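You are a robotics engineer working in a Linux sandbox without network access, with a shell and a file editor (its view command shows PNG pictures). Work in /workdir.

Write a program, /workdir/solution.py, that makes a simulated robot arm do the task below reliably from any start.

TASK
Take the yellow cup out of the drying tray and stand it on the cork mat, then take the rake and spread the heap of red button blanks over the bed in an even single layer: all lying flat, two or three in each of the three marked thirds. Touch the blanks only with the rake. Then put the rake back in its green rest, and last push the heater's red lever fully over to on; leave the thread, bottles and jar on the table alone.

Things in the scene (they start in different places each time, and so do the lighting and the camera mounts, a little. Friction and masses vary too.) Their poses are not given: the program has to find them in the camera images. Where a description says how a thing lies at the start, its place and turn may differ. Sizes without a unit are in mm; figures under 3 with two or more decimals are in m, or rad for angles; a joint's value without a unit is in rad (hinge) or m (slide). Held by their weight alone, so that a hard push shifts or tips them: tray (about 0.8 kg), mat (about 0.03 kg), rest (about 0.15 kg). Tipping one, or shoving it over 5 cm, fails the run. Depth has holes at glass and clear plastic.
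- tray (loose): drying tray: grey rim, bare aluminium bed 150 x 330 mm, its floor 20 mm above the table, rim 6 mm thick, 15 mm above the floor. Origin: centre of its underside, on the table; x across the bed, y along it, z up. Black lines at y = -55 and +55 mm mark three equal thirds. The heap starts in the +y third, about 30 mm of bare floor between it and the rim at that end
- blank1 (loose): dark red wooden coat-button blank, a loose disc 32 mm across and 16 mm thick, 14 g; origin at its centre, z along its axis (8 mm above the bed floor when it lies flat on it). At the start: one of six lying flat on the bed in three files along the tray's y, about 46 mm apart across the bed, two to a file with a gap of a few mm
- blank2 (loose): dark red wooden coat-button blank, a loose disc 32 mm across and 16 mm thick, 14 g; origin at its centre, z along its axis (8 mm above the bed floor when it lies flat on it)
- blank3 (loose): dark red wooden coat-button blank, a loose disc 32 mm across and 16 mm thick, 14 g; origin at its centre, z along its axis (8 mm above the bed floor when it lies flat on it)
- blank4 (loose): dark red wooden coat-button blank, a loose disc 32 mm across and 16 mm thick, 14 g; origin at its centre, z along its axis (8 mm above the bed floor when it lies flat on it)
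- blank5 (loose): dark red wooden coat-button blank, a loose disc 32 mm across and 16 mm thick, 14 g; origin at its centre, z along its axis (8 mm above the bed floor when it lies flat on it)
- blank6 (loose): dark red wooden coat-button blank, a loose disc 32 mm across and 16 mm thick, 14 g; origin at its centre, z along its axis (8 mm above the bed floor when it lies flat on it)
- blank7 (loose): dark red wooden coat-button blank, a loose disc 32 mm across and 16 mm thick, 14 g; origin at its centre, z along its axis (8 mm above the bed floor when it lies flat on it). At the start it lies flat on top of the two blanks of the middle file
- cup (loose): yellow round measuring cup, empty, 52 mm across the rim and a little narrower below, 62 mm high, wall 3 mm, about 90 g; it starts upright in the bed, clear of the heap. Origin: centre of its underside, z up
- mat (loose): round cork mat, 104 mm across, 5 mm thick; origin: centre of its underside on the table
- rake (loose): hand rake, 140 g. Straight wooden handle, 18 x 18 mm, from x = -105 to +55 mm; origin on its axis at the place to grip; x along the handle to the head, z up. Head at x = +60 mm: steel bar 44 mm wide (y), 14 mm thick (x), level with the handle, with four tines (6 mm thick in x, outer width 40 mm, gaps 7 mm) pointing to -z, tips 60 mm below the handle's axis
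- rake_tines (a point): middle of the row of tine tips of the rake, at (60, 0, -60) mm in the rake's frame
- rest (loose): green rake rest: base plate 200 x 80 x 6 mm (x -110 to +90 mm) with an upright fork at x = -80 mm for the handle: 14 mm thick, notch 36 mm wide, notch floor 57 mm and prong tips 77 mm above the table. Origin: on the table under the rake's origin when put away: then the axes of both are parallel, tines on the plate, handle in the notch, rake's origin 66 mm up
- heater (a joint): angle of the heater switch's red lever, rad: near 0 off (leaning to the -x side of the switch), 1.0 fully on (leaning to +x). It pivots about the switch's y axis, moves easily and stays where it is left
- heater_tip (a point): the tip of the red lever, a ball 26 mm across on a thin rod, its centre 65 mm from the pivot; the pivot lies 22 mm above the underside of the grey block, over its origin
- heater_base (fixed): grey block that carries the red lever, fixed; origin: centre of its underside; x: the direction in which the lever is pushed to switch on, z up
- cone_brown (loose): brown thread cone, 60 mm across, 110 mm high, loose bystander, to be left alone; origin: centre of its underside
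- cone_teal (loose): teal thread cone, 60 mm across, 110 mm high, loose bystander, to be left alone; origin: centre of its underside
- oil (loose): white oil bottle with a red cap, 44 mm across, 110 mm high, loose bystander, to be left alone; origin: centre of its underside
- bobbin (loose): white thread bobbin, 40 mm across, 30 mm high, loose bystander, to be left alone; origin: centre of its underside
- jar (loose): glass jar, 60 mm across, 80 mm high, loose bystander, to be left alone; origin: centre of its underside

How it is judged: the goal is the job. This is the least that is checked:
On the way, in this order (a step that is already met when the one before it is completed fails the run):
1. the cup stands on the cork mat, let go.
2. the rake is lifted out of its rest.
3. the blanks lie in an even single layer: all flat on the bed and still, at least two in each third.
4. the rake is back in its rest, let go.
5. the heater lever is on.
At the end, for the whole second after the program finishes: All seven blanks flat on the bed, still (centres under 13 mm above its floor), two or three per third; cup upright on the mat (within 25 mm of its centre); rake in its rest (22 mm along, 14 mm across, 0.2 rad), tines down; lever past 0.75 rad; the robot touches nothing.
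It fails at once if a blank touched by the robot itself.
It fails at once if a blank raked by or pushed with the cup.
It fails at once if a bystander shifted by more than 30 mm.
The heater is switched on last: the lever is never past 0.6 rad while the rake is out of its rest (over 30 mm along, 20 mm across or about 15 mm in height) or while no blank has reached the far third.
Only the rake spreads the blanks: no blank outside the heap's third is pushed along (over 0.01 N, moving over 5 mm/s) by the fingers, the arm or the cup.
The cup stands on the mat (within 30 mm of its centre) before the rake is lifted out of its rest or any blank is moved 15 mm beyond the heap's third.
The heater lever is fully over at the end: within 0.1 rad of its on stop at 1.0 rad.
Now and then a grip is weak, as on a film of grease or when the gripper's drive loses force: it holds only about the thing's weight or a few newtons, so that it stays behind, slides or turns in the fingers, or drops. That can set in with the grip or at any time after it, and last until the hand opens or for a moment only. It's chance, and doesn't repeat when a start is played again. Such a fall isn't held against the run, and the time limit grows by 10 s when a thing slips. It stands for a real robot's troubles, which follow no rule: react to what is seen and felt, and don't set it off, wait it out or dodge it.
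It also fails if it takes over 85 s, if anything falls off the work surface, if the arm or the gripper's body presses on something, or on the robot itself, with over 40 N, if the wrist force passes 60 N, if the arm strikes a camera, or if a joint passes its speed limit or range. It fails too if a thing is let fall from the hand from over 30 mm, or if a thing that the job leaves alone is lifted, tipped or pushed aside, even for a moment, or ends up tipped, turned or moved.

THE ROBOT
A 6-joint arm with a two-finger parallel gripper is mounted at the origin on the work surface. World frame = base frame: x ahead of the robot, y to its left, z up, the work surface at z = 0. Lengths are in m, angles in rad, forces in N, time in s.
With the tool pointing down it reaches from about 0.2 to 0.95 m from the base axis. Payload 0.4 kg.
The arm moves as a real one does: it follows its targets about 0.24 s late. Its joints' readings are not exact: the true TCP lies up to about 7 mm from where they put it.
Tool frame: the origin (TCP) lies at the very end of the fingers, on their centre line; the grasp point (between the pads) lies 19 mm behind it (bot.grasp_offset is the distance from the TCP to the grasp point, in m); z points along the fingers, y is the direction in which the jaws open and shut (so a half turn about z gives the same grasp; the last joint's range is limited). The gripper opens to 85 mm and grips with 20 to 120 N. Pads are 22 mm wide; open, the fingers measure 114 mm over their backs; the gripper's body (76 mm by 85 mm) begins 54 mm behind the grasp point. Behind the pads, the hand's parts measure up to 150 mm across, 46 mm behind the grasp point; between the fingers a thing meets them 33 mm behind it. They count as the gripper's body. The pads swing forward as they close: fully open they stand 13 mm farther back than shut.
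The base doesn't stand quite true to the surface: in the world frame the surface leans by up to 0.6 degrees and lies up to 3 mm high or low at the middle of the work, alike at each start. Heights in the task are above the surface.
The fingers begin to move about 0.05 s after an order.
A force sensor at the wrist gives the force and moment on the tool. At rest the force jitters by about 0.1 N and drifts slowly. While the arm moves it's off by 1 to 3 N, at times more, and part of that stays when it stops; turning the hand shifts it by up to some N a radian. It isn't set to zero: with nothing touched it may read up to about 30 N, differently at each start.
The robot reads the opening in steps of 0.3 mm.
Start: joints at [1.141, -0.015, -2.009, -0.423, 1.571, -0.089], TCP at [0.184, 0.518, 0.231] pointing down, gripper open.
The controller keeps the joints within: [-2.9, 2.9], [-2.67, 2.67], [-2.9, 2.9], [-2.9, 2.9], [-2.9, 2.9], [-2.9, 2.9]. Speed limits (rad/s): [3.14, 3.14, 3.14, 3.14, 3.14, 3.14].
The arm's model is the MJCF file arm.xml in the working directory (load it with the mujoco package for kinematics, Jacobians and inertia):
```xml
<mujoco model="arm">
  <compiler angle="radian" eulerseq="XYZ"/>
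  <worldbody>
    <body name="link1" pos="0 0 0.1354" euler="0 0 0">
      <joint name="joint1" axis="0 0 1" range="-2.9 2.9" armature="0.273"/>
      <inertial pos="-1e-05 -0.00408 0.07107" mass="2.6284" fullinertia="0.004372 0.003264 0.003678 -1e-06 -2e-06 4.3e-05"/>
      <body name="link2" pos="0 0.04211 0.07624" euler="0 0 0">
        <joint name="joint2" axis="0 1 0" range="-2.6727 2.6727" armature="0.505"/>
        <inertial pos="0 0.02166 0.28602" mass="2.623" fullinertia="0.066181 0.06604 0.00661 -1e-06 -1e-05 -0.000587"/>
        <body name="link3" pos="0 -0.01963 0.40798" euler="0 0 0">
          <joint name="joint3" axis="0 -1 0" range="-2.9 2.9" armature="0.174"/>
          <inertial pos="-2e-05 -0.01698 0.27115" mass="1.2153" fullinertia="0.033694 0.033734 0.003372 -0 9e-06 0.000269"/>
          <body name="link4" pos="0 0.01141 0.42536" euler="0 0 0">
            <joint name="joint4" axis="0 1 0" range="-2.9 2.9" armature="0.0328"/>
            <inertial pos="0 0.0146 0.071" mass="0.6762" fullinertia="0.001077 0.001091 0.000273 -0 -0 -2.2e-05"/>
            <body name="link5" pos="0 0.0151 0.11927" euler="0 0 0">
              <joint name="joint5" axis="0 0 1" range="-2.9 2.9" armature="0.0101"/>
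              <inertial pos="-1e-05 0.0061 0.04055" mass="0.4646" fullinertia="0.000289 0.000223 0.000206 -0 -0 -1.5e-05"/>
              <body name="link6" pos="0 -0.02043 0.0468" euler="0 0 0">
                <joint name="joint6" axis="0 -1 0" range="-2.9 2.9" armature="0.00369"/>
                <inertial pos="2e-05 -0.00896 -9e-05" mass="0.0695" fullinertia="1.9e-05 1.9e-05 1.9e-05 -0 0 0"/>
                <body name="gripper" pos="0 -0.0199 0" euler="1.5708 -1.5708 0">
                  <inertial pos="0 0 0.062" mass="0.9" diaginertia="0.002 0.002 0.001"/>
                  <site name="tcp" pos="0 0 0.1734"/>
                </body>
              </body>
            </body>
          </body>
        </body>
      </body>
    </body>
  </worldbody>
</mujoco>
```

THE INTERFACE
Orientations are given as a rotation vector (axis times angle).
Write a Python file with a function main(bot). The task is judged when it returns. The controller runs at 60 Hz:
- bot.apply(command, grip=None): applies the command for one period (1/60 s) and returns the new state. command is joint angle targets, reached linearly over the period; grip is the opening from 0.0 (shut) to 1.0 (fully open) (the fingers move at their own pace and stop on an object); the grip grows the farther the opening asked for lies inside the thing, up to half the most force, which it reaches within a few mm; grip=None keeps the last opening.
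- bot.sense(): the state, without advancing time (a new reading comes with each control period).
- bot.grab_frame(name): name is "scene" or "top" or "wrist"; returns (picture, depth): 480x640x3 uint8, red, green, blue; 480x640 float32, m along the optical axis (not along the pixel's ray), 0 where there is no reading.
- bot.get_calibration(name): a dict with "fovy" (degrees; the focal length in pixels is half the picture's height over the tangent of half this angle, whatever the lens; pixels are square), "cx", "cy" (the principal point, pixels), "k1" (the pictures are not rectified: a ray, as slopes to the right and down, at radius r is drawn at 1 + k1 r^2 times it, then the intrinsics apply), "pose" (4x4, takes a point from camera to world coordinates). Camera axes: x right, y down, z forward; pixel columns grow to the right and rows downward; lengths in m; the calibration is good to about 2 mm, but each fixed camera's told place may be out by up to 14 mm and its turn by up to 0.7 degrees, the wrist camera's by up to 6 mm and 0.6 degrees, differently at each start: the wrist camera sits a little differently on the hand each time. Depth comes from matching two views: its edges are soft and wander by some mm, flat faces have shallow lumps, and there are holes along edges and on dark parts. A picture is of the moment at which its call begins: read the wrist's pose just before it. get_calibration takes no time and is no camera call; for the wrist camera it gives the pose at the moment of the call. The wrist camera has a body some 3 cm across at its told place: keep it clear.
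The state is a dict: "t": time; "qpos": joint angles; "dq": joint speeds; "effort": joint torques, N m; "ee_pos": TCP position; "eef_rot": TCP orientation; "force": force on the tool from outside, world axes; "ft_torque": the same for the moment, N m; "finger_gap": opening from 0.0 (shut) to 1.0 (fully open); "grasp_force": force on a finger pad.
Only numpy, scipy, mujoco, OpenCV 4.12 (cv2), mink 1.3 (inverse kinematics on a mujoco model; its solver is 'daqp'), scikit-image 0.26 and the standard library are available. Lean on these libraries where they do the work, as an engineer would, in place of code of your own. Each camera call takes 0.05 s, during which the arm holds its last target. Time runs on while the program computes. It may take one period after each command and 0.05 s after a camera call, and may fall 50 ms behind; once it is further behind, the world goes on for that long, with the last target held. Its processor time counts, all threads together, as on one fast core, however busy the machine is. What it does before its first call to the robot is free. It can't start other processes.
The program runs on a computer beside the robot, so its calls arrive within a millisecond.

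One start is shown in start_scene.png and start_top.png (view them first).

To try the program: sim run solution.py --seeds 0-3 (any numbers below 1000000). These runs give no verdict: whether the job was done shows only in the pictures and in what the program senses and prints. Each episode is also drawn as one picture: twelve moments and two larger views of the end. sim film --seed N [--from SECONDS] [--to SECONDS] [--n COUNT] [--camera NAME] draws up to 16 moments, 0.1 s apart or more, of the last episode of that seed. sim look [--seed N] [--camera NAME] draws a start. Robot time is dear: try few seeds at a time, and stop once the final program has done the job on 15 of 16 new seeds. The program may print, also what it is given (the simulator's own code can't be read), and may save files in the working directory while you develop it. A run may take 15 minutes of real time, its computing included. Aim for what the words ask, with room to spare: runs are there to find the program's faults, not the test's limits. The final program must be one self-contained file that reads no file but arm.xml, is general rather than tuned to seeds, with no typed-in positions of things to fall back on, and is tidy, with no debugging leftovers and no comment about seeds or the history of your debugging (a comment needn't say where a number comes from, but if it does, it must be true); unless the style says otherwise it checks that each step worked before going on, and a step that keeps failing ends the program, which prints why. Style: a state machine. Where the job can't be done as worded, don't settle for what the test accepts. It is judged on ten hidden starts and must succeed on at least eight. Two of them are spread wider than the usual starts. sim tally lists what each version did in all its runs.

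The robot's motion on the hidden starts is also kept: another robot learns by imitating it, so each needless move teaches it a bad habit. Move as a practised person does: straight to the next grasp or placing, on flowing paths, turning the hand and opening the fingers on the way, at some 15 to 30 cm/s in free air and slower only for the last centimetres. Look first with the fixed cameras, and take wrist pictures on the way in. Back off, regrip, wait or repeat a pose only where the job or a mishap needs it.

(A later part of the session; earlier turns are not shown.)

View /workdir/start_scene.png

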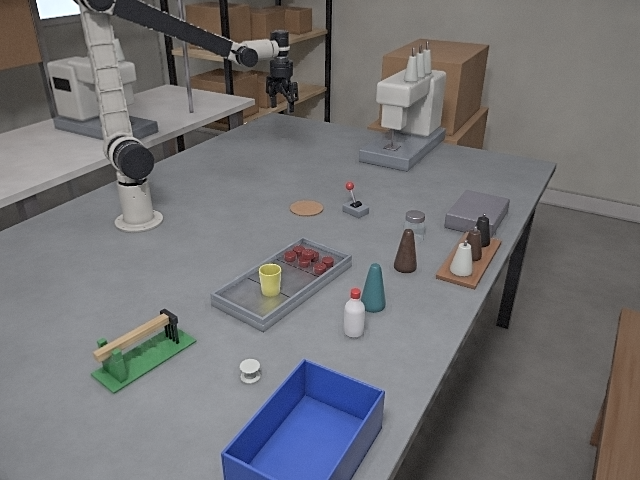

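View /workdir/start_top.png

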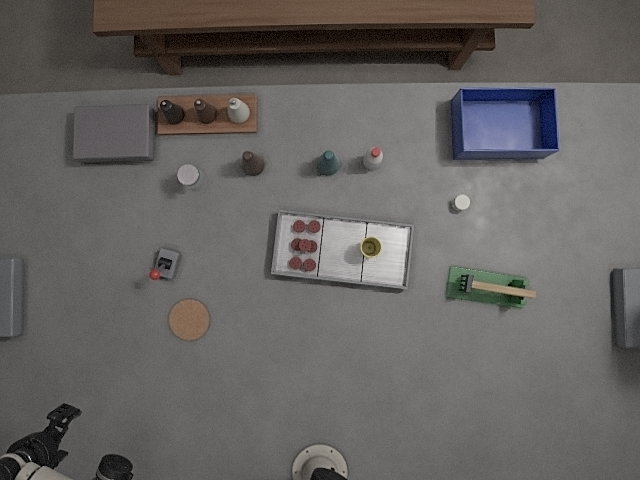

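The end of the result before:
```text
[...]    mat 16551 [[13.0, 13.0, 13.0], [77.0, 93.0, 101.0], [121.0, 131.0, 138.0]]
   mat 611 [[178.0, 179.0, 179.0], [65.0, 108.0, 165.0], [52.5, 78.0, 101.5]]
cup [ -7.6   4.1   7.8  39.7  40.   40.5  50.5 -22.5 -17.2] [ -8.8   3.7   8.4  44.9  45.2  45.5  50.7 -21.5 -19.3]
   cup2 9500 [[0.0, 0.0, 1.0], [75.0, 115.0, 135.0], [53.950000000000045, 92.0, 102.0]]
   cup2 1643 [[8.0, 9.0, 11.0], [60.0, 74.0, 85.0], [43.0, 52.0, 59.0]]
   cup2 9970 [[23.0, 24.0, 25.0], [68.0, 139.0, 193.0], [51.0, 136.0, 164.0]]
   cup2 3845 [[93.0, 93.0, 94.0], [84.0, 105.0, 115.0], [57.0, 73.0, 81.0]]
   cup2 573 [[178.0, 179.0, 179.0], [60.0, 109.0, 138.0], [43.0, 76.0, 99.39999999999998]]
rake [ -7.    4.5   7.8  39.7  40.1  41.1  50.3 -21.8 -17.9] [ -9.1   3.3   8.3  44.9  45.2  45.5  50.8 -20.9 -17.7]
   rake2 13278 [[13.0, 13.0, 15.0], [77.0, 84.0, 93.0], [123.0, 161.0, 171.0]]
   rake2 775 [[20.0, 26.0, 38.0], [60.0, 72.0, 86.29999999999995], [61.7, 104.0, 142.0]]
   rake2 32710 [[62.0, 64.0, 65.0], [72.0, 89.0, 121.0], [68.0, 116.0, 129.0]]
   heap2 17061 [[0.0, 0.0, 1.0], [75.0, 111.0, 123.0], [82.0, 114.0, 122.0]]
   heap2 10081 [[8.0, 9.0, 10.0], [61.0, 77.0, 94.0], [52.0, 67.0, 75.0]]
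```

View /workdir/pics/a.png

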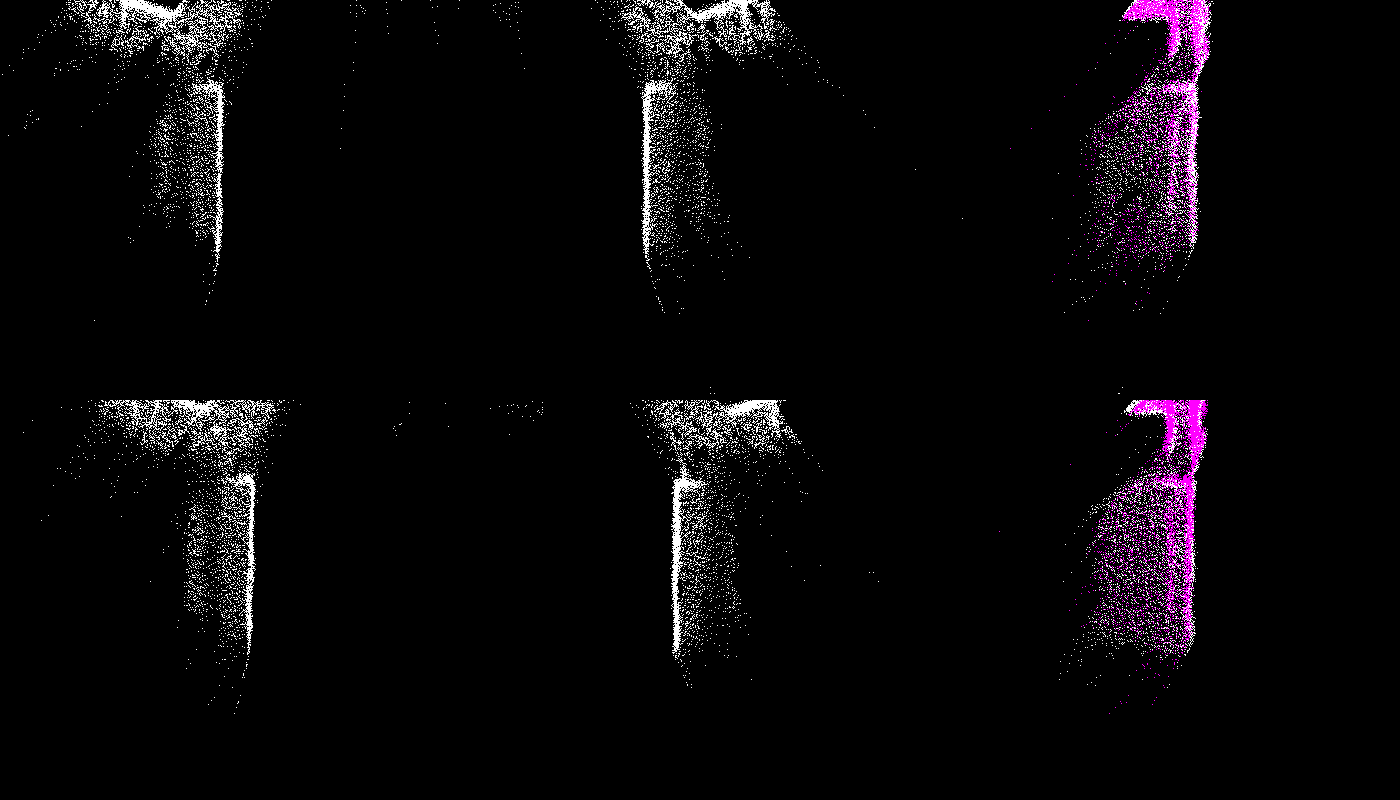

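```bash
cd /workdir; cat > solution.py <<'E'
"""Cup to the mat, rake the blanks into one even layer, rake to its rest, heater on.

The job is a state machine (class Job). The top camera gives the layout; wrist pictures,
taken on the way in, give the exact places and check each step. Lengths are in m, angles
in rad. A hand pose is (x, y, z, yaw, pitch, roll); with pitch = roll = 0 it points down.
"""
import itertools
from collections import Counter, namedtuple

import cv2
import mink
import mujoco
import numpy as np
from scipy.optimize import least_squares
from scipy.spatial.transform import Rotation

cv2.setNumThreads(1)

# The robot.
PERIOD = 1 / 60
MAX_OPENING = 0.085
PAD_HALF_WIDTH = 0.011
WRIST_TURN = 2.84           # usable range of the last joint
ARM_SIDE_OFFSET = 0.0286    # of the TCP from the plane in which the arm folds
FAST, BRISK, SLOW = 0.28, 0.16, 0.03
TURN_RATE = 1.3
TIME_LIMIT = 85.0

# The things.
BED_HALF = np.array([0.075, 0.165])
FLOOR, RIM_TOP, RIM_WIDTH, LINE = 0.020, 0.035, 0.006, 0.055
BLANKS, BLANK_RADIUS, BLANK_THICK = 7, 0.016, 0.016
CUP_RADIUS, CUP_HEIGHT = 0.026, 0.062
MAT_RADIUS, MAT_THICK = 0.052, 0.005
HANDLE, HANDLE_FRONT = 0.018, 0.053
TINES = np.array([0.060, 0.0, -0.060])
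TINES_HALF = np.array([0.020, 0.003])
REST_PLATE, PRONG_TOP = 0.006, 0.077
BALL_RADIUS, LEVER, PIVOT_HEIGHT, LEVER_LEAN = 0.013, 0.065, 0.022, 0.5

# How they are handled.
CUP_GRIP_DEPTH = 0.036      # TCP below the cup's rim
RAKE_GRIP = np.array([0.0, 0.0, -0.017])    # TCP in the rake's frame
PUSH_HEIGHT, SKIM_HEIGHT, HOVER_HEIGHT = 0.006, 0.0215, 0.050   # tine tips over the bed
LINE_MARGIN = 0.008         # a blank nearer than this to a line may count for either third

UP = np.array([0.0, 0.0, 1.0])
ARM_MODEL = mujoco.MjModel.from_xml_path("arm.xml")


class Failure(Exception):
    """The job cannot go on."""


class Slip(Exception):
    """The thing in the hand has moved or gone."""


# ---------------------------------------------------------------- geometry

def unit(v):
    return v / np.linalg.norm(v)


def heading(v):
    return np.arctan2(v[1], v[0])


def direction(angle):
    return np.array([np.cos(angle), np.sin(angle)])


def turn(angle):
    c, s = np.cos(angle), np.sin(angle)
    return np.array([[c, -s], [s, c]])


def nearest_angle(angle, reference, period=2 * np.pi):
    return reference + (angle - reference + period / 2) % period - period / 2


def distance(points, point):
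    """Horizontal distance."""
    return np.hypot(points[..., 0] - point[0], points[..., 1] - point[1])


def box_distance(points, half):
    """Signed distance from a rectangle centred on the origin."""
    d = np.abs(points) - half
    return np.linalg.norm(np.maximum(d, 0), axis=-1) + np.minimum(d.max(axis=-1), 0)


def segment_distance(points, a, b):
    a, span = a[:2], b[:2] - a[:2]
    along = np.clip((points[..., :2] - a) @ span / max(span @ span, 1e-9), 0, 1)
    return np.linalg.norm(points[..., :2] - a - along[..., None] * span, axis=-1)


def principal_axes(points):
    """Rows are the directions of decreasing spread."""
    return np.linalg.eigh(np.cov(points.T))[1].T[::-1]


def thin(points, count):
    return points[::max(1, len(points) // count)]


def fit_circle(points, radius):
    """Centre of a disc that may be partly hidden, from the corners of its convex hull."""
    hull = cv2.convexHull(points[:, :2].astype(np.float32))[:, 0].astype(float)
    return least_squares(lambda c: distance(hull, c) - radius, points[:, :2].mean(0).astype(float),
                         loss="soft_l1", f_scale=0.001, max_nfev=15).x


def frame(rotation, origin):
    matrix = np.eye(4)
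    matrix[:3, :3], matrix[:3, 3] = rotation, origin
    return matrix


def transform(matrix, points):
    return points @ matrix[:3, :3].T + matrix[:3, 3]


def pose(xy, z, yaw):
    return np.array([xy[0], xy[1], z, yaw, 0.0, 0.0])


def raised(hand, z):
    return np.r_[hand[:2], z, hand[3:]]


def pose_to_frame(hand):
    return frame(Rotation.from_euler("ZYX", hand[3:]).as_matrix() * [1, -1, -1], hand[:3])


def frame_to_pose(matrix):
    """The yaw is given the value that the last joint can reach."""
    hand = np.r_[matrix[:3, 3], Rotation.from_matrix(matrix[:3, :3] * [1, -1, -1]).as_euler("ZYX")]
    hand[3] = nearest_angle(hand[3], arm_heading(hand))
    return hand


def arm_heading(xy):
    return heading(xy) - np.arcsin(ARM_SIDE_OFFSET / np.hypot(xy[0], xy[1]))


# ---------------------------------------------------------------- motion

class Arm:
    """Moves the hand by a sum of smooth straight moves; where they overlap, corners are rounded."""

    Move = namedtuple("Move", "start cruise ramp delta")

    def __init__(self, bot):
        self.bot = bot
        self.state = bot.sense()
        self.joints = mink.Configuration(ARM_MODEL, self.state["qpos"])
        self.task = mink.FrameTask("tcp", "site", position_cost=1.0, orientation_cost=0.1)
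        self.limits = [mink.ConfigurationLimit(ARM_MODEL, min_distance_from_limits=0.02)]
        self.clock = self.state["t"]
        self.opening = MAX_OPENING
        self.guard = None       # called after each period; may raise
        self.origin, self.moves = self.pose, []

    @property
    def frame(self):
        return frame(Rotation.from_rotvec(self.state["eef_rot"]).as_matrix(), self.state["ee_pos"])

    @property
    def pose(self):
        return frame_to_pose(self.frame)

    @property
    def gap(self):
        return self.state["finger_gap"] * MAX_OPENING

    @property
    def goal(self):
        return self.origin + sum(move.delta for move in self.moves)

    @property
    def time_left(self):
        return max([m.start + m.cruise + m.ramp - self.clock for m in self.moves], default=0.0)

    def target(self):
        def travelled(t, ramp):
            if t >= ramp:
                return t - ramp / 2
            return 0.0 if t <= 0 else (t - ramp / np.pi * np.sin(np.pi * t / ramp)) / 2

        hand = self.origin.copy()
        for start, cruise, ramp, delta in self.moves:
            t = self.clock - start
            hand += delta * (travelled(t, ramp) - travelled(t - cruise, ramp)) / cruise
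        return hand

    def move(self, goal, speed=FAST, overlap=0.0, ramp=0.3):
        """Queue a move that begins `overlap` seconds before those already queued end."""
        delta = goal - self.goal
        cruise = max(np.linalg.norm(delta[:3]) / speed, np.abs(delta[3:]).max() / TURN_RATE, 0.05)
        self.moves.append(self.Move(self.clock + max(0.0, self.time_left - overlap), cruise, ramp, delta))

    def steer(self, goal, speed=BRISK):
        """Bend the motion under way towards a new goal."""
        self.move(goal, speed, overlap=np.inf)

    def halt(self, hand=None):
        """Drop the queued moves and hold `hand`, or else the present target."""
        self.origin, self.moves = self.target() if hand is None else hand, []

    def step(self):
        # Time lost in a camera call is made up over the next few periods.
        now = self.bot.sense()["t"] + PERIOD
        self.clock += min(now - self.clock, 1.4 * PERIOD)
        backlog = max(0.0, now - self.clock - 0.06)
        self.clock += backlog
        self.moves = [m._replace(start=m.start + backlog) for m in self.moves]
        for move in [m for m in self.moves if m.start + m.cruise + m.ramp <= self.clock]:
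            self.origin = self.origin + move.delta
        self.moves = [m for m in self.moves if m.start + m.cruise + m.ramp > self.clock]

        hand = self.target()
        hand[3] = np.clip(hand[3], arm_heading(hand) - WRIST_TURN, arm_heading(hand) + WRIST_TURN)
        self.task.set_target(mink.SE3.from_matrix(pose_to_frame(hand)))
        for _ in range(2):
            change = mink.solve_ik(self.joints, [self.task], 1.0, "daqp", 1e-7, limits=self.limits)
            self.joints.integrate_inplace(change, 1.0)
        self.state = self.bot.apply(self.joints.q, self.opening / MAX_OPENING)
        if self.guard:
            self.guard()

    def run(self, until, patience=1.0):
        """Go on until the condition holds, or for `patience` seconds after the last move."""
        deadline = self.clock + self.time_left + patience
        while not until():
            if self.clock >= deadline:
                return False
            self.step()
        return True

    def run_to_last(self, seconds):
        self.run(lambda: self.time_left <= seconds)

    def wait(self, seconds):
        end = self.clock + seconds
        self.run(lambda: self.clock >= end, seconds)

    def arrived(self, tolerance):
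        return self.time_left < 0.1 and np.linalg.norm(self.state["ee_pos"] - self.goal[:3]) < tolerance

    def settle(self, tolerance=0.002):
        self.run(lambda: self.arrived(tolerance), 0.7)

    def feel(self, against, limit):
        """Finish the queued moves, but stop if a force along `against` grows by `limit`."""
        before = self.state["force"].copy()
        pressed = lambda: (self.state["force"] - before) @ against > limit
        self.run(lambda: pressed() or self.arrived(0.0007), 0.6)
        if pressed():
            self.halt(self.pose)
            return True
        return False

    def close_on(self, width):
        """Grip; true if a thing about this wide is between the pads."""
        self.opening = max(0.0, width - 0.014)
        gaps = []

        def stopped():
            gaps.append(self.gap)
            return len(gaps) > 9 and abs(gaps[-5] - gaps[-1]) < 0.0004

        self.run(stopped, 1.5)
        return abs(self.gap - width) < 0.006

    def open_to(self, opening):
        clear = min(opening - 0.002, self.gap + 0.008)
        self.guard, self.opening = None, opening
        self.run(lambda: self.gap > clear)


# ---------------------------------------------------------------- pictures

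class Camera:
    def __init__(self, bot, name, stride):
        self.bot, self.name, self.stride = bot, name, stride
        lens = bot.get_calibration(name)
        focal = 240 / np.tan(np.radians(lens["fovy"]) / 2)
        self.matrix = np.array([[focal, 0, lens["cx"]], [0, focal, lens["cy"]], [0, 0, 1]])
        self.k1 = lens["k1"]
        pixels = np.dstack(np.meshgrid(np.arange(0, 640, stride), np.arange(0, 480, stride))).astype(np.float32)
        slopes = cv2.undistortPoints(pixels.reshape(-1, 1, 2), self.matrix, np.array([self.k1, 0, 0, 0]))
        self.rays = np.dstack([slopes.reshape(pixels.shape), np.ones(pixels.shape[:2], np.float32)])
        self.correction = np.zeros(3)   # of the told place, along the camera's axes

    def take(self):
        place = np.array(self.bot.get_calibration(self.name)["pose"])
        place[:3, 3] += place[:3, :3] @ self.correction
        rgb, depth = self.bot.grab_frame(self.name)
        return Picture(self, place, rgb[::self.stride, ::self.stride], depth[::self.stride, ::self.stride])


class Picture:
    """Per pixel: the world point, its height over the table, and its colour class."""

    def __init__(self, camera, place, rgb, depth):
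        self.camera, self.place, self.depth = camera, place, np.ascontiguousarray(depth)
        self.xyz = cv2.transform(camera.rays * depth[..., None], place[:3])
        self.valid = depth > 0
        self.plane = self.fit_table()
        self.height = cv2.transform(self.xyz, np.r_[-self.plane[:2], 1, -self.plane[2]][None])
        hue, self.saturation, self.value = cv2.split(cv2.cvtColor(np.ascontiguousarray(rgb), cv2.COLOR_RGB2HSV))
        coloured = self.valid & (self.saturation > 55) & (self.value > 30)
        self.red = coloured & ((hue <= 5) | (hue >= 170))
        self.tan = coloured & (hue >= 8) & (hue <= 19) & (self.value > 70)
        self.yellow = coloured & (hue >= 20) & (hue <= 36) & (self.saturation > 85)
        self.green = coloured & (hue >= 48) & (hue <= 80)

    def fit_table(self):
        points = self.xyz[::4, ::4][self.valid[::4, ::4]].astype(float)
        points = points[np.abs(points[:, 2]) < 0.05]
        if len(points) < 100:
            raise Failure(f"the {self.camera.name} camera does not see the table")
        band = 0.003 + 0.007 * self.place[2, 3] ** 2    # depth noise grows with range
        basis = np.c_[points[:, :2], np.ones(len(points))]
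        plane = np.array([0, 0, np.percentile(points[:, 2], 10)])
        for scale in (2, 1, 1):
            near = np.abs(points[:, 2] - basis @ plane) < scale * band
            plane = np.linalg.lstsq(basis[near], points[near, 2], rcond=None)[0]
        return plane

    def table_z(self, xy):
        return self.plane[:2] @ xy[:2] + self.plane[2]

    def between(self, low, high):
        return self.valid & (self.height > low) & (self.height < high)

    def near(self, xy, radius):
        return distance(self.xyz, np.float32(xy[:2])) < radius

    def smooth(self, step=0.006):
        """Pixels away from the depth edges, where readings are smeared."""
        kernel = np.ones((3, 3), np.uint8)
        spread = cv2.dilate(self.depth, kernel) - cv2.erode(np.where(self.valid, self.depth, 9), kernel)
        return self.valid & (spread < step)

    def blobs(self, mask, least):
        """Masks of the connected patches of at least `least` pixels, largest first."""
        _, labels, stats, _ = cv2.connectedComponentsWithStats(mask.astype(np.uint8))
        areas = stats[1:, cv2.CC_STAT_AREA]
        return [labels == i + 1 for i in np.argsort(-areas) if areas[i] >= least]

    def pixels(self, points):
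        """Row and column of each world point, and whether it is in the picture."""
        local = (points - self.place[:3, 3]) @ self.place[:3, :3]
        slopes = local[..., :2] / local[..., 2:]
        r2 = (slopes ** 2).sum(-1, keepdims=True)
        drawn = slopes * (1 + self.camera.k1 * r2) * self.camera.matrix[0, 0] + self.camera.matrix[:2, 2]
        drawn = np.rint(drawn / self.camera.stride).astype(int)
        clipped = np.clip(drawn, 0, np.array(self.depth.shape[::-1]) - 1)
        return clipped[..., 1], clipped[..., 0], (drawn == clipped).all(-1) & (r2[..., 0] < 1)


def calibrate_on_fingers(picture, hand, gap):
    """Correct the wrist camera's place so that the open pads appear where they are."""
    points = transform(np.linalg.inv(hand), picture.xyz[picture.smooth() & (picture.depth < 0.19)])
    pads = points[(points[:, 2] > -0.042) & (np.abs(points[:, 1]) > 0.03)]
    left, right = pads[pads[:, 1] < 0], pads[pads[:, 1] > 0]
    if min(len(left), len(right)) < 50:
        return
    faces = np.percentile(left[:, 1], 75), np.percentile(right[:, 1], 25)
    error = np.array([np.percentile(pads[:, 0], 90) - PAD_HALF_WIDTH, np.mean(faces), 0.0])
    if abs(faces[1] - faces[0] - gap) < 0.004 and np.abs(error).max() < 0.009:
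        picture.camera.correction -= picture.place[:3, :3].T @ hand[:3, :3] @ error


def find_cup(picture, near=None):
    """Centre of the rim of an upright cup, or None."""
    mask = picture.yellow & picture.between(0.0, 0.2)
    if near is not None:
        mask &= picture.near(near, 0.075)
    if mask.sum() < 200:
        return None
    points = picture.xyz[mask]
    top = np.percentile(points[:, 2], 98)
    rim = points[points[:, 2] > top - 0.012]
    centre = fit_circle(rim, CUP_RADIUS)
    if np.mean(np.abs(distance(rim, centre) - CUP_RADIUS + 0.002) < 0.006) < 0.85:
        return None
    return np.r_[centre, top]


def find_mat(picture, near):
    mask = picture.tan & picture.between(0.001, 0.010) & picture.near(near, MAT_RADIUS + 0.035)
    if mask.sum() < 800:
        return None
    centre = fit_circle(picture.xyz[mask], MAT_RADIUS)
    return np.r_[centre, picture.table_z(centre) + MAT_THICK]


def fit_handle(points, forward, up):
    """The rake's frame from points on its handle, given roughly its x and z axes; or None."""
    face = points
    for _ in range(3):
        if len(face) < 60:
            return None
        x = principal_axes(face)[0]
        x *= np.sign(x @ forward)
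        z = unit(up - x * (x @ up))
        top = np.percentile(face @ z, 65)
        face = points[np.abs(points @ z - top) < 0.002]
    if len(face) < 60 or np.ptp(face @ x) < 1.5 * HANDLE:
        return None
    axes = np.c_[x, np.cross(z, x), z]
    local = face @ axes
    origin = [np.percentile(local[:, 0], 99.5) - HANDLE_FRONT,
              np.percentile(local[:, 1], [4, 96]).mean(), np.median(local[:, 2]) - HANDLE / 2]
    return frame(axes, axes @ origin)


def find_rake(picture, guess):
    """The frame of a rake that lies about as guessed, or None."""
    points = picture.xyz[picture.tan & picture.smooth() & picture.between(0.012, 0.35)].astype(float)
    local = transform(np.linalg.inv(guess), points)
    inside = (np.abs(local[:, 0] + 0.02) < 0.12) & (np.abs(local[:, 1]) < 0.04) & (np.abs(local[:, 2]) < 0.05)
    return fit_handle(points[inside], guess[:3, 0], guess[:3, 2])


Switch = namedtuple("Switch", "pivot forward angle")


def find_switch(picture, near, forward):
    """The pivot, the direction of the push and the lever's angle from off; or None."""
    smooth = picture.smooth()
    ball = picture.xyz[picture.red & smooth & picture.between(0.06, 0.11) & picture.near(near, 0.075)].astype(float)
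    if len(ball) < 60:
        return None
    ball = thin(ball, 200)
    centre = least_squares(lambda c: np.linalg.norm(ball - c, axis=1) - BALL_RADIUS, ball.mean(0) - 0.01 * UP,
                           loss="soft_l1", f_scale=0.001, max_nfev=15).x
    patches = picture.blobs(smooth & picture.between(0.018, 0.038) & picture.near(centre, 0.09), 200)
    if not patches:
        return None
    block = min((picture.xyz[patch] for patch in patches), key=lambda p: distance(p.mean(0), centre))
    middle, _, degrees = cv2.minAreaRect(block[:, :2] * 1000)
    pivot = np.array(middle) / 1000
    forward = direction(nearest_angle(np.radians(degrees), heading(forward), np.pi / 2))
    lean = np.arcsin(np.clip((centre[:2] - pivot) @ forward / LEVER, -1, 1))
    return Switch(np.r_[pivot, picture.table_z(pivot) + PIVOT_HEIGHT], forward, lean + LEVER_LEAN), centre


# ---------------------------------------------------------------- the layout, from the top camera

def locate_cup(picture):
    patches = picture.blobs(picture.yellow & picture.between(-0.01, 0.15), 60)
    if not patches:
        raise Failure("the cup is not in sight")
    return picture.xyz[patches[0]][:, :2].mean(0).astype(float)


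def locate_mat(picture):
    for patch in picture.blobs(picture.tan & picture.between(-0.015, 0.022), 400):
        points = picture.xyz[patch][:, :2]
        centre, radius = cv2.minEnclosingCircle(points * 1000)
        if abs(radius / 1000 - MAT_RADIUS) < 0.012:
            return np.array(centre) / 1000
    raise Failure("the mat is not in sight")


def locate_rake(picture):
    """A rough frame of the rake: a long wooden bar with a dark head at one end."""
    for patch in picture.blobs(picture.tan & picture.between(0.008, 0.12), 120):
        points = picture.xyz[patch].astype(float)
        x, y = principal_axes(points[:, :2])
        length, width = (np.ptp(np.percentile(points[:, :2] @ axis, [2, 98])) for axis in (x, y))
        if not (0.10 < length < 0.18 and width < 0.035):
            continue
        middle = points.mean(0)
        steel = picture.between(0.008, 0.12) & ~picture.green & (picture.value < 0.55 * np.median(picture.value[patch]))
        x = max((x, -x), key=lambda d: (steel & picture.near(middle[:2] + d * 0.086, 0.022)).sum())
        axes = np.array([[x[0], -x[1], 0], [x[1], x[0], 0], [0, 0, 1]])
        return frame(axes, np.r_[middle[:2] + 0.026 * x, np.percentile(picture.height[patch], 70) - HANDLE / 2])
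    raise Failure("the rake is not in sight")


def locate_tray(picture):
    """Centre and yaw of the raised slab that holds the red blanks, with them at its +y end."""
    slab = cv2.morphologyEx(picture.between(0.011, 0.12).astype(np.uint8), cv2.MORPH_CLOSE, np.ones((5, 5)))
    pixel = np.median(picture.depth[picture.valid]) / picture.camera.matrix[0, 0]
    cores = picture.blobs(cv2.distanceTransform(slab, cv2.DIST_L2, 5) * pixel > 0.055, 400)
    red = picture.red & picture.between(0.02, 0.065)
    core = max(cores, key=lambda c: (c & red).sum(), default=None)
    if core is None or (core & red).sum() < 30:
        raise Failure("the tray with the blanks is not in sight")
    points = picture.xyz[core & picture.valid][:, :2].astype(float)
    along, across = principal_axes(points)
    centre = sum(axis * np.percentile(points @ axis, [3, 97]).mean() for axis in (along, across))
    along *= np.sign((picture.xyz[core & red][:, :2].mean(0) - centre) @ along)
    return centre, heading(along) - np.pi / 2


def locate_lever(picture):
    """The ball, and the direction from it to its block. Other red tops stand on bulkier things."""
    tall = picture.between(0.05, 0.15)
    balls = [np.median(picture.xyz[patch], axis=0)[:2].astype(float)
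             for patch in picture.blobs(picture.red & (picture.saturation > 95) & picture.between(0.058, 0.125), 25)]
    if not balls:
        raise Failure("the heater's lever is not in sight")
    ball = min(balls, key=lambda b: (tall & picture.near(b, 0.035)).sum())
    block = picture.xyz[picture.between(0.015, 0.045) & picture.near(ball, 0.06) & ~picture.near(ball, 0.025)]
    if len(block) < 20:
        raise Failure("the heater's switch block is not in sight")
    return ball, unit(np.median(block[:, :2], axis=0) - ball)


class Obstacles:
    """Points (x, y, height) on whatever stands on the table."""

    def __init__(self, picture):
        robot = cv2.dilate(picture.between(0.19, 2.0).astype(np.uint8), np.ones((13, 13))) > 0
        mask = picture.between(0.025, 0.19) & ~robot
        self.points = np.c_[picture.xyz[mask][:, :2], picture.height[mask]][::2].astype(float)

    def forget(self, a, b, radius):
        self.points = self.points[segment_distance(self.points, a, b) > radius]

    def add(self, xy, radius, height):
        ring = xy[:2] + radius * direction(np.linspace(0, 2 * np.pi, 16)).T
        self.points = np.r_[self.points, np.c_[ring, np.full(len(ring), height)]]

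    def highest(self, a, b, radius):
        return self.points[segment_distance(self.points, a, b) < radius, 2].max(initial=0.0)

    def clearance(self, xy, height, yaw, opening):
        """Sideways room around the hand, which widens from the fingers to the knuckles."""
        points = self.points[(distance(self.points, xy) < 0.15) & (self.points[:, 2] > height - 0.008)]
        behind = points[:, 2] - height
        half = np.c_[np.interp(behind, [0.045, 0.07], [0.015, 0.04]),
                     np.interp(behind, [0.025, 0.065], [opening / 2 + 0.015, 0.075])]
        return box_distance((points[:, :2] - xy[:2]) @ turn(yaw), half).min(initial=0.1)

    def roomy_yaw(self, xy, height, opening, liked):
        """The yaw nearest to the one liked that leaves the hand enough room."""
        yaws = [y for y in liked + np.radians(np.arange(-90, 91, 10)) if abs(y - arm_heading(xy)) < WRIST_TURN]
        return max(yaws, key=lambda y: min(self.clearance(xy, height, y, opening), 0.028) - 0.003 * abs(y - liked))


# ---------------------------------------------------------------- the bed and its blanks

Proud = namedtuple("Proud", "xy axis")      # a blank that is not down flat; axis is None if it lies on others


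class Bed:
    """The tray's pose and a map of its bed, in the tray's frame, kept up from wrist pictures."""

    CELL = 0.002
    UNSEEN, BARE, FLAT, PROUD = range(4)

    def __init__(self, centre, yaw):
        self.centre, self.yaw, self.floor = centre, yaw, FLOOR
        axes = [np.arange(-half + self.CELL / 2, half, self.CELL) for half in BED_HALF]
        self.cells = np.dstack(np.meshgrid(*axes, indexing="ij"))
        self.map = np.full(self.cells.shape[:2], self.UNSEEN)
        self.tops = np.zeros(self.map.shape)
        offsets = np.hypot(*np.mgrid[-9:10, -9:10]) * self.CELL
        self.disc = (offsets < BLANK_RADIUS - 0.0005).astype(np.float32)

    def to_world(self, xy):
        return self.centre + xy @ turn(self.yaw).T

    def to_tray(self, xy):
        return (xy[..., :2] - self.centre) @ turn(self.yaw)

    def align(self, picture):
        """Fit the pose to the top of the rim; false if too little of it is in view."""
        half = BED_HALF + RIM_WIDTH / 2
        rim = picture.xyz[picture.between(RIM_TOP - 0.003, RIM_TOP + 0.003) & (picture.saturation < 50)]
        rim = thin(rim[np.abs(box_distance(self.to_tray(rim), half)) < 0.03], 300)[:, :2].astype(float)
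        if len(rim) < 100:
            return False
        before = np.r_[self.centre, self.yaw]

        def misfit(p):
            return np.r_[box_distance((rim - p[:2]) @ turn(p[2]), half), (p - before) * [0.3, 0.3, 0.03]]

        fit = least_squares(misfit, before, loss="soft_l1", f_scale=0.003, x_scale=[1, 1, 8], max_nfev=10)
        if np.mean(np.abs(fit.fun) < RIM_WIDTH) < 0.7:
            return False
        self.centre, self.yaw = fit.x[:2], fit.x[2]
        self.floor = picture.table_z(picture.place[:2, 3]) + FLOOR
        return True

    def observe(self, picture):
        if not self.align(picture):
            return
        ground = self.to_world(self.cells)
        level = ground @ picture.plane[:2] + picture.plane[2] + FLOOR + BLANK_THICK
        row, column, inside = picture.pixels(np.dstack([ground, level]))
        seen = inside & picture.valid[row, column]
        red, height = picture.red[row, column], picture.height[row, column] - FLOOR
        self.map[seen & (height < np.where(red, 0.008, 0.012))] = self.BARE
        self.map[seen & red & (np.abs(height - BLANK_THICK) < 0.003)] = self.FLAT

        proud = picture.red & picture.between(FLOOR + BLANK_THICK + 0.005, FLOOR + 0.045) & picture.smooth(0.004)
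        index = np.floor((self.to_tray(picture.xyz[proud]) + BED_HALF) / self.CELL).astype(int)
        inside = ((index >= 0) & (index < self.map.shape)).all(axis=1)
        self.map[tuple(index[inside].T)] = self.PROUD
        self.tops[tuple(index[inside].T)] = picture.height[proud][inside] - FLOOR

    def forget(self, a, b, radius):
        self.map[segment_distance(self.cells, a, b) < radius] = self.UNSEEN

    def share(self, kind, xy):
        """The part of a blank's footprint that is mapped as `kind`."""
        return np.mean(self.map[distance(self.cells, xy) < BLANK_RADIUS] == kind)

    def blanks(self):
        """The centres of the blanks seen lying flat on the bed, and the others seen."""
        proud = []
        mask = cv2.morphologyEx((self.map == self.PROUD).astype(np.uint8), cv2.MORPH_CLOSE, np.ones((3, 3)))
        count, labels = cv2.connectedComponents(mask)
        for label in range(1, count):
            patch = (labels == label) & (self.map == self.PROUD)
            if patch.sum() >= 30:
                points, tops = self.cells[patch], self.tops[patch]
                level = np.mean(np.abs(tops - 2 * BLANK_THICK) < 0.002) > 0.8
                proud.append(Proud(points.mean(0), None if level else principal_axes(points)[1]))

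        def cover(cells):
            return cv2.filter2D(cells.astype(np.float32), -1, self.disc / self.disc.sum(), borderType=cv2.BORDER_CONSTANT)

        flat, tops = [], self.map == self.FLAT
        for blank in proud:
            if blank.axis is not None:
                tops &= distance(self.cells, blank.xy) > BLANK_RADIUS + 0.002
        score = -2 * cover(self.map == self.BARE)
        score[(np.abs(self.cells) > BED_HALF - BLANK_RADIUS + 0.003).any(-1)] = -1
        while True:
            match = cover(tops) + score
            best = np.unravel_index(match.argmax(), match.shape)
            if match[best] < 0.3:
                return flat, proud
            spot = distance(self.cells, self.cells[best])
            flat.append(self.cells[(spot < 0.005) & (match > match[best] - 0.04)].mean(0))
            tops &= spot > BLANK_RADIUS + 0.001
            score[spot < 2 * BLANK_RADIUS - 0.005] = -1


Stroke = namedtuple("Stroke", "path height speed flat proud")   # with the blanks expected after it


def unevenness(ys):
    """How many times a blank must still cross a line, if doubtful ones count the worse way."""
    thirds = [{int(y + doubt > -LINE) + int(y + doubt > LINE) for doubt in (-LINE_MARGIN, LINE_MARGIN)} for y in ys]
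    return max(min(abs(case.count(0) - far) + abs(case.count(2) - near) for far, near in ((2, 2), (2, 3), (3, 2)))
               for case in itertools.product(*thirds))


def pushes(flat, proud):
    """Strokes along the bed at floor level, each with a cost for its risks and its length."""
    spots = np.array(flat + [blank.xy for blank in proud])
    fixed = np.array([any(distance(spot, blank.xy) < 0.03 for blank in proud) for spot in spots])
    reach = BED_HALF - TINES_HALF - 0.004
    for index, way, shift in itertools.product(np.flatnonzero(~fixed), (-1, 1), (0, -0.006, 0.006, -0.012, 0.012)):
        x, y = spots[index]
        lane = np.clip(x + shift, -reach[0], reach[0])
        entries = [np.array([lane, y - way * (BLANK_RADIUS + TINES_HALF[1] + gap)]) for gap in (0.011, 0.008, 0.005)]
        entry = next((e for e in entries if abs(e[1]) < reach[1]
                      and box_distance(spots - e, TINES_HALF).min() > BLANK_RADIUS + 0.004), None)
        if entry is None:
            continue
        for stop in (-0.105, -0.085, -0.02, 0.0, 0.02, 0.085, 0.105):
            if way * (stop - y) < 0.01:
                continue
            end = np.array([lane, stop - way * (BLANK_RADIUS + TINES_HALF[1])])
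            after, moved, risk = spots.copy(), [], 8 * abs(shift) + 0.1 * (way > 0)
            for i in sorted(np.flatnonzero(way * (spots[:, 1] - entry[1]) > 0), key=lambda i: way * spots[i, 1]):
                aside = abs(spots[i, 0] - lane)
                front = way * stop if aside < TINES_HALF[0] + BLANK_RADIUS else -np.inf
                for j in moved:
                    slack = (2 * BLANK_RADIUS) ** 2 - (spots[i, 0] - spots[j, 0]) ** 2
                    front = max(front, way * after[j, 1] + np.sqrt(slack)) if slack > 0 else front
                if front > way * spots[i, 1]:
                    after[i, 1] = way * front
                    moved.append(i)
                    risk += 0.05 if aside < TINES_HALF[0] - 0.002 else 0.7
            if fixed[moved].any() or np.abs(after[:, 1]).max() > BED_HALF[1] - BLANK_RADIUS + 0.002:
                continue
            path = [entry, end]
            if len(moved) == 2 and abs(x) > 0.036 and shift == 0:
                path = wall_path(entry, end, np.delete(spots, moved, axis=0))
            off_centre = np.mean([abs(after[i, 1] - nearest_angle(0, after[i, 1], 2 * LINE)) for i in moved])
            cost = unevenness(after[:, 1]) + risk + 0.5 * abs(end[1] - entry[1]) + 5 * off_centre
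            yield cost, Stroke(path, PUSH_HEIGHT, BRISK, list(after[:len(flat)]), proud)


def wall_path(entry, end, others):
    """A pushed file of two buckles. Edging inwards makes the front blank go out to the rim,
    which then keeps both before the tines."""
    side, way = np.sign(entry[0]), np.sign(end[1] - entry[1])
    passed = others[(way * (others[:, 1] - entry[1]) > -0.02) & (way * (others[:, 1] - end[1]) < 0.02)]
    limit = (side * passed[:, 0]).max(initial=-1.0) + BLANK_RADIUS + TINES_HALF[0] + 0.003
    lane = np.clip(limit, 0.036, abs(entry[0]))
    bend = np.array([side * lane, entry[1] + way * min(0.04, abs(end[1] - entry[1]) / 2)])
    return [np.array([side * max(lane, abs(entry[0]) - 0.002), entry[1]]), bend,
            np.array([side * max(0.036, lane - 0.004), end[1]])]


def skims(flat, proud):
    """Quick strokes above the flat blanks that sweep a proud one onto bare floor."""
    for index, blank in enumerate(proud):
        rest = proud[:index] + proud[index + 1:]
        others = np.array(flat + [other.xy for other in rest]).reshape(-1, 2)
        for angle in np.radians(np.arange(0, 360, 30)):
            way = direction(angle)
            under = others[distance(others, blank.xy) < 0.03]
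            fall = ((under - blank.xy) @ way).max(initial=-0.03) + 0.05
            landing = blank.xy + way * fall
            room = min(distance(others, landing).min(initial=0.1) - 2 * BLANK_RADIUS,
                       (BED_HALF - np.abs(landing)).min() - BLANK_RADIUS)
            lead = np.array([np.sign(way[0]) * 0.017 if abs(way[0]) > 0.3 else 0.0, 0.0])
            askew = 0.0 if blank.axis is None else 1 - abs(way @ blank.axis)
            path = [blank.xy - lead - way * 0.042, blank.xy - lead + way * (fall + 0.012)]
            cost = (unevenness([*others[:, 1], landing[1]]) - 0.9 + 60 * max(0, 0.008 - room) + 2 * askew
                    + 0.2 * abs(way[0]))
            yield cost, Stroke(path, SKIM_HEIGHT, 0.2, flat + [landing], rest)


def spread_evenly(flat, proud):
    return not proud and len(flat) == BLANKS and unevenness([y for _, y in flat]) == 0


# ---------------------------------------------------------------- the job

class Job:
    """Each state is a method that does one step, checks it, and returns the next state."""

    def __init__(self, bot):
        self.arm = Arm(bot)
        self.top = Camera(bot, "top", 1)
        self.wrist = Camera(bot, "wrist", 2)
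        self.table = 0.0        # its height, as last seen from the wrist
        self.held = None        # the rake's frame in the hand's
        self.expected = ([], [])
        self.tries = Counter()

    def run(self):
        state = self.look
        while state:
            if self.arm.clock > TIME_LIMIT + 10:
                raise Failure(f"out of time before {state.__name__}")
            state = state()

    def retry(self, state, why, most=3):
        self.tries[state.__name__] += 1
        if self.tries[state.__name__] > most:
            raise Failure(f"{why}, again and again")
        print(f"{self.arm.clock:.1f} s: {why}")
        return state

    # ---- shared moves

    def picture(self):
        self.hand = self.arm.frame
        picture = self.wrist.take()
        self.table = picture.table_z(picture.place[:2, 3])
        return picture

    def safe_height(self, a, b, hang, radius):
        """TCP height at which the hand, and what hangs below it, clear the way from a to b."""
        return self.table + max(self.obstacles.highest(a, b, radius + 0.02) + hang + 0.022,
                                self.obstacles.highest(a, b, 0.095) - 0.02)

    def travel(self, goal, hang=0.0, radius=0.06):
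        """Queue a flowing path to the goal: up as far as needed, across, and down."""
        arm, start = self.arm, self.arm.goal
        safe = self.safe_height(start, goal, hang, radius)
        if safe > start[2] + 0.003:
            arm.move(raised(start, safe), 0.2, overlap=0.3)
        arm.move(raised(goal, max(safe, goal[2])), overlap=0.3, ramp=0.45)
        if safe > goal[2]:
            arm.move(goal, 0.2, overlap=0.3)

    def sight(self, find, ahead):
        """Look for a thing from `ahead` metres before the goal onwards, until it is found."""
        arm = self.arm
        for reach in (ahead, ahead / 3, 0.003):
            arm.run(lambda: distance(arm.state["ee_pos"], arm.goal) < reach)
            found = find(self.picture())
            if found is not None:
                return found
        return None

    def holding(self, width):
        def guard():
            if self.arm.gap < width - 0.007:
                raise Slip("it is gone from the fingers")
        self.arm.guard = guard

    # ---- states

    def look(self):
        view = self.top.take()
        self.cup, self.mat, self.rake = locate_cup(view), locate_mat(view), locate_rake(view)
        self.bed = Bed(*locate_tray(view))
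        self.ball, self.push = locate_lever(view)
        self.obstacles = Obstacles(view)
        self.obstacles.forget(self.cup, self.cup, CUP_RADIUS + 0.012)
        self.registered = False
        calibrate_on_fingers(self.picture(), self.hand, self.arm.gap)
        return self.take_cup

    def register(self, shift):
        """Move the top camera's layout to agree with the wrist camera."""
        self.mat, self.ball = self.mat + shift, self.ball + shift
        self.rake[:2, 3] += shift
        self.bed.centre = self.bed.centre + shift
        self.obstacles.points[:, :2] += shift
        self.registered = True

    def take_cup(self):
        arm = self.arm
        rim = FLOOR + CUP_HEIGHT
        yaw = self.obstacles.roomy_yaw(self.cup, rim - CUP_GRIP_DEPTH, MAX_OPENING, arm.goal[3])
        arm.opening = MAX_OPENING
        self.travel(pose(self.cup, self.table + rim + 0.04, yaw))

        def find(picture):
            cup = find_cup(picture, self.cup)
            if cup is not None and not self.registered:
                self.register(cup[:2] - self.cup)
                self.bed.observe(picture)
            return cup

        cup = self.sight(find, 0.05)
        if cup is None:
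            raise Failure("the cup is not standing where it was seen")
        self.cup = cup[:2]
        arm.steer(pose(cup, arm.goal[2], yaw))
        arm.move(pose(cup, cup[2] - CUP_GRIP_DEPTH, yaw), BRISK, overlap=0.3)
        arm.settle(0.004)
        if not arm.close_on(2 * CUP_RADIUS):
            raise Failure("missed the cup")
        return self.place_cup

    def place_cup(self):
        arm = self.arm
        self.holding(arm.gap)
        hang = CUP_HEIGHT - CUP_GRIP_DEPTH
        yaw = self.obstacles.roomy_yaw(self.mat, MAT_THICK + hang, 0.07, arm.goal[3])
        self.travel(pose(self.mat, self.table + MAT_THICK + hang + 0.04, yaw), hang, CUP_RADIUS)
        mat = self.sight(lambda picture: find_mat(picture, self.mat), 0.06)
        if mat is None:
            raise Failure("the mat is not where it was seen")
        self.mat = mat[:2]
        arm.steer(pose(mat, arm.goal[2], yaw))
        arm.move(pose(mat, mat[2] + hang + 0.007, yaw), BRISK, overlap=0.3)
        arm.move(pose(mat, mat[2] + hang - 0.001, yaw), SLOW, overlap=0.15, ramp=0.15)
        arm.run(lambda: arm.pose[2] < mat[2] + hang + 0.012)
        arm.feel(UP, 4.0)
        arm.open_to(0.07)
        arm.move(raised(arm.goal, mat[2] + CUP_HEIGHT + 0.035), 0.2)
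        arm.run_to_last(0.3)
        cup = find_cup(self.picture(), mat)
        print("cup", cup, mat)
        self.obstacles.add(mat, CUP_RADIUS, MAT_THICK + CUP_HEIGHT)
        return self.take_rake

    def grip_for(self, rake):
        return frame_to_pose(rake @ frame(np.diag([1, -1, -1]), RAKE_GRIP))

    def take_rake(self):
        arm = self.arm
        grip = self.grip_for(self.rake)
        self.travel(raised(grip, self.table + PRONG_TOP + 0.045))
        rake = self.sight(lambda picture: find_rake(picture, self.rake), 0.05)
        if rake is None:
            raise Failure("the rake is not where it was seen")
        self.rake = self.home = rake
        grip = self.grip_for(rake)
        arm.opening = 0.045
        arm.steer(raised(grip, arm.goal[2]))
        arm.move(grip, BRISK, overlap=0.3)
        arm.settle(0.004)
        if not arm.close_on(HANDLE):
            raise Failure("missed the rake")
        self.held = np.linalg.inv(arm.frame) @ rake
        self.holding(arm.gap)
        self.obstacles.forget(transform(rake, np.array([-0.11, 0, 0])), transform(rake, TINES), 0.04)
        self.obstacles.add(transform(rake, np.array([-0.08, 0, 0])), 0.03, PRONG_TOP)
        arm.move(raised(arm.goal, arm.goal[2] + 0.06), 0.2)
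        self.travel(self.rake_pose(np.array([0.0, 0.11]), HOVER_HEIGHT), 0.045, 0.04)
        self.expected = None
        return self.spread

    def rake_pose(self, xy, height):
        """The hand pose that puts the tine tips here over the bed, the head towards its +y end."""
        axes = Rotation.from_euler("z", self.bed.yaw + np.pi / 2).as_matrix()
        tips = np.r_[self.bed.to_world(xy), self.bed.floor + height]
        return frame_to_pose(frame(axes, tips - axes @ TINES) @ np.linalg.inv(self.held))

    def watch_bed(self):
        picture = self.picture()
        rake = find_rake(picture, self.hand @ self.held)
        if rake is None:
            raise Slip("the rake is not seen in the hand")
        self.held = np.linalg.inv(self.hand) @ rake
        self.bed.observe(picture)

    def belief(self):
        """The blanks seen, made up to seven with those expected where the bed has not been seen."""
        flat, proud = self.bed.blanks()
        if self.expected:
            for spot in sorted(self.expected[0], key=lambda s: -self.bed.share(Bed.UNSEEN, s)):
                known = np.array(flat + [blank.xy for blank in proud]).reshape(-1, 2)
                if len(known) < BLANKS and self.bed.share(Bed.UNSEEN, spot) > 0.4:
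                    flat.append(spot)
        return flat, proud

    def choose(self, flat, proud):
        def cost(option):
            price, stroke = option
            hands = [self.rake_pose(xy, stroke.height) for xy in np.linspace(stroke.path[0], stroke.path[-1], 5)]
            room = min(self.obstacles.clearance(h, h[2] - self.table, h[3], HANDLE) for h in hands)
            return price + 40 * max(0.0, 0.012 - room) + 2 * self.bed.to_world(stroke.path[0])[0] * 0.1

        options = sorted([*pushes(flat, proud), *skims(flat, proud)], key=lambda option: option[0])
        if not options:
            raise Failure("no stroke can reach the blanks that must move")
        return min(options[:6], key=cost)[1]

    def spread(self):
        arm = self.arm
        arm.run(lambda: distance(arm.state["ee_pos"], arm.goal) < 0.22)
        while True:
            self.watch_bed()
            if distance(arm.state["ee_pos"], arm.goal) < 0.05:
                break
            arm.wait(0.2)
        flat, proud = self.belief()
        print(f"{arm.clock:.1f}", np.round(np.array(flat) * 1000).tolist(), proud, np.round(self.held[:3, 3], 4))
        if spread_evenly(*self.bed.blanks()):
            return self.return_rake
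        if len(flat) + len(proud) != BLANKS:
            raise Failure("count")
        stroke = self.choose(flat, proud)
        print(np.round(np.array(stroke.path) * 1000).tolist(), stroke.height)
        arm.steer(self.rake_pose(stroke.path[0], HOVER_HEIGHT), FAST)
        arm.move(self.rake_pose(stroke.path[0], stroke.height), BRISK, overlap=0.2)
        for overlap, xy in zip([0.1, 0.25, 0.25], stroke.path[1:]):
            arm.move(self.rake_pose(xy, stroke.height), stroke.speed, overlap, ramp=0.25)
        arm.move(self.rake_pose(stroke.path[-1], HOVER_HEIGHT), BRISK, overlap=0.08)
        self.bed.forget(stroke.path[0], stroke.path[-1] + 0.05 * unit(stroke.path[-1] - stroke.path[0]), 0.036)
        self.expected = stroke.flat, stroke.proud
        if spread_evenly(*self.expected):
            onward = np.array([0.0, -0.15])
        else:
            onward = self.choose(*self.expected).path[0]
        arm.run_to_last(0.3)
        arm.move(self.rake_pose(onward, HOVER_HEIGHT), overlap=0.25)
        arm.wait(0.4)
        return self.spread

    def return_rake(self):
        arm = self.arm
        down = frame_to_pose(self.home @ np.linalg.inv(self.held))
        self.travel(raised(down, down[2] + 0.04), 0.045, 0.04)
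        arm.move(raised(down, down[2] + 0.007), BRISK, overlap=0.2)
        arm.move(raised(down, down[2] - 0.001), SLOW, overlap=0.15, ramp=0.15)
        arm.run(lambda: distance(arm.pose, down) < 0.01 and arm.pose[2] < down[2] + 0.012)
        arm.feel(UP, 4.0)
        arm.open_to(0.04)
        arm.move(raised(arm.goal, self.table + PRONG_TOP + 0.04), 0.2)
        arm.run_to_last(0.2)
        rake = find_rake(self.picture(), self.home)
        print("rake", np.round(np.linalg.inv(self.home) @ rake, 4))
        return self.switch_on

    def switch_on(self):
        arm = self.arm
        yaw = nearest_angle(heading(self.push) + np.pi / 2, arm.goal[3], np.pi)
        behind = self.ball - self.push * 0.032
        self.travel(pose(behind, self.table + 0.135, yaw))
        arm.opening = 0.0
        found = self.sight(lambda picture: find_switch(picture, self.ball, self.push), 0.06)
        if found is None:
            raise Failure("the lever is not where it was seen")
        switch, ball = found
        print(switch, ball)
        yaw = nearest_angle(heading(switch.forward) + np.pi / 2, yaw, np.pi)
        touch = BALL_RADIUS + 0.0075
        start = ball[:2] - switch.forward * (touch + 0.012)
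        end = switch.pivot[:2] + switch.forward * (LEVER * np.sin(LEVER_LEAN) - touch)
        z = switch.pivot[2] + LEVER * np.cos(LEVER_LEAN) - 0.009
        arm.steer(pose(start, arm.goal[2], yaw))
        arm.move(pose(start, z, yaw), BRISK, overlap=0.3)
        arm.move(pose(end - switch.forward * 0.008, z, yaw), 0.1, overlap=0.15)
        arm.move(pose(end + switch.forward * 0.003, z, yaw), 0.02, overlap=0.15, ramp=0.15)
        arm.run(lambda: arm.time_left < 1 and (end - arm.pose[:2]) @ switch.forward < 0.015)
        print("stop", arm.feel(-np.r_[switch.forward, 0], 5.0), (arm.pose[:2] - end) @ switch.forward)
        arm.move(pose(end - switch.forward * 0.02, z + 0.06, yaw), BRISK)
        arm.settle(0.01)
        print(find_switch(self.picture(), switch.pivot, switch.forward))
        return None


def main(bot):
    try:
        Job(bot).run()
    except Failure as failure:
        print(f"Stopped: {failure}.")
E
cat > dev/wrap.py <<'E'

# ---- development wrapper: records everything
import pickle as _pk, os as _os, traceback as _tb, time as _time
_main=main
class _Rec:
    def __init__(s,b): s.b=b;s.log=[];s.fr=[];s.grasp_offset=b.grasp_offset
    def sense(s): return s.b.sense()
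    def get_calibration(s,n): return s.b.get_calibration(n)
    def apply(s,c,g=None):
        g=_fault(s,g)
        r=s.b.apply(c,g);s.log.append((r,np.array(c),g));return r
    def grab_frame(s,n):
        st=s.b.sense();c=s.b.get_calibration(n);r=s.b.grab_frame(n);s.fr.append((n,st,c,r[0],r[1]));return r
def _fault(s,g): return g
#FAULT
def main(bot):
    r=_Rec(bot)
    try: _main(r)
    except Exception: print(_tb.format_exc())
    t=bot.sense()['t'];r.grab_frame('top');r.grab_frame('scene')
    name='/workdir/data/r%d_%d.pkl'%(_time.time()%100000,_os.getpid()%1000);print('done at',round(t,1),name)
    _pk.dump((r.log,[(n,s,c,i,(d*2e4).clip(0,65535).astype(np.uint16)) for n,s,c,i,d in r.fr]),open(name,'wb'))
E
cat > dev/go.sh <<'E'
#!/bin/bash
cd /workdir; cat solution.py dev/wrap.py > dev/rec.py; [ -n "$2" ] && cat $2 >> dev/rec.py; sim run dev/rec.py --seeds $1
E
chmod +x dev/go.sh
cat > dev/off.py <<'E'
import sys,pickle,glob,time,numpy as np,cv2
sys.path.insert(0,'/workdir')
import solution as S
np.set_printoptions(precision=4,suppress=True,linewidth=170)
class FB:
    def __init__(s,c,im,d): s.c,s.im,s.d=c,im,d
    def get_calibration(s,n): return s.c
    def grab_frame(s,n): return s.im,s.d
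def pic(n,c,im,d,corr=None):
    if d.dtype==np.uint16: d=(d/2e4).astype(np.float32)
    cam=S.Camera(FB(c,im,d),n,2 if n=='wrist' else 1)
    if corr is not None: cam.correction=corr.copy()
    return cam.take()
def hand(s): return S.frame(S.Rotation.from_rotvec(s['eef_rot']).as_matrix(),s['ee_pos'])
def load(f): return pickle.load(open(glob.glob('/workdir/data/*%s*'%f)[0],'rb'))
E
cat > dev/t1.py <<'E'
from off import *
for f in ('tour_6230','tour_5864'):
    log,fr=load(f);corr=None
    for tag,n,s,c,im,d in fr[:-2]:
        if n=='scene':continue
        t=time.process_time();p=pic(n,c,im,d,corr);t1=time.process_time()
        if n=='top':
            cup,mat,rake,tray,lev=S.locate_cup(p),S.locate_mat(p),S.locate_rake(p),S.locate_tray(p),S.locate_lever(p);o=S.Obstacles(p);r=(cup,mat,rake,tray,lev,len(o.points));bed=S.Bed(*tray)
        elif tag=='start': S.calibrate_on_fingers(p,hand(s),.085);corr=p.camera.correction;r=corr
        elif tag=='heater': r=S.find_switch(p,*lev)
        elif tag=='mat': r=S.find_mat(p,mat)
        elif tag[:3]=='cup': r=S.find_cup(p,cup);bed.observe(p);r=(r,bed.centre,bed.yaw,bed.floor)
        elif tag[:4]=='rake': r=S.find_rake(p,rake);r=(r[:3,0],r[:3,3])
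        else: bed.observe(p);r=(bed.centre,bed.yaw,bed.floor,bed.blanks())
        print(tag,round(t1-t,3),round(time.process_time()-t1,3),r)
    fl,pr=bed.blanks()
    for k in range(3):
        t=time.process_time();o=sorted([*S.pushes(fl,pr),*S.skims(fl,pr)],key=lambda o:o[0]);print(len(o),time.process_time()-t,o[0][0],o[0][1].path);fl,pr=o[0][1].flat,o[0][1].proud
E
python3 dev/t1.py
```

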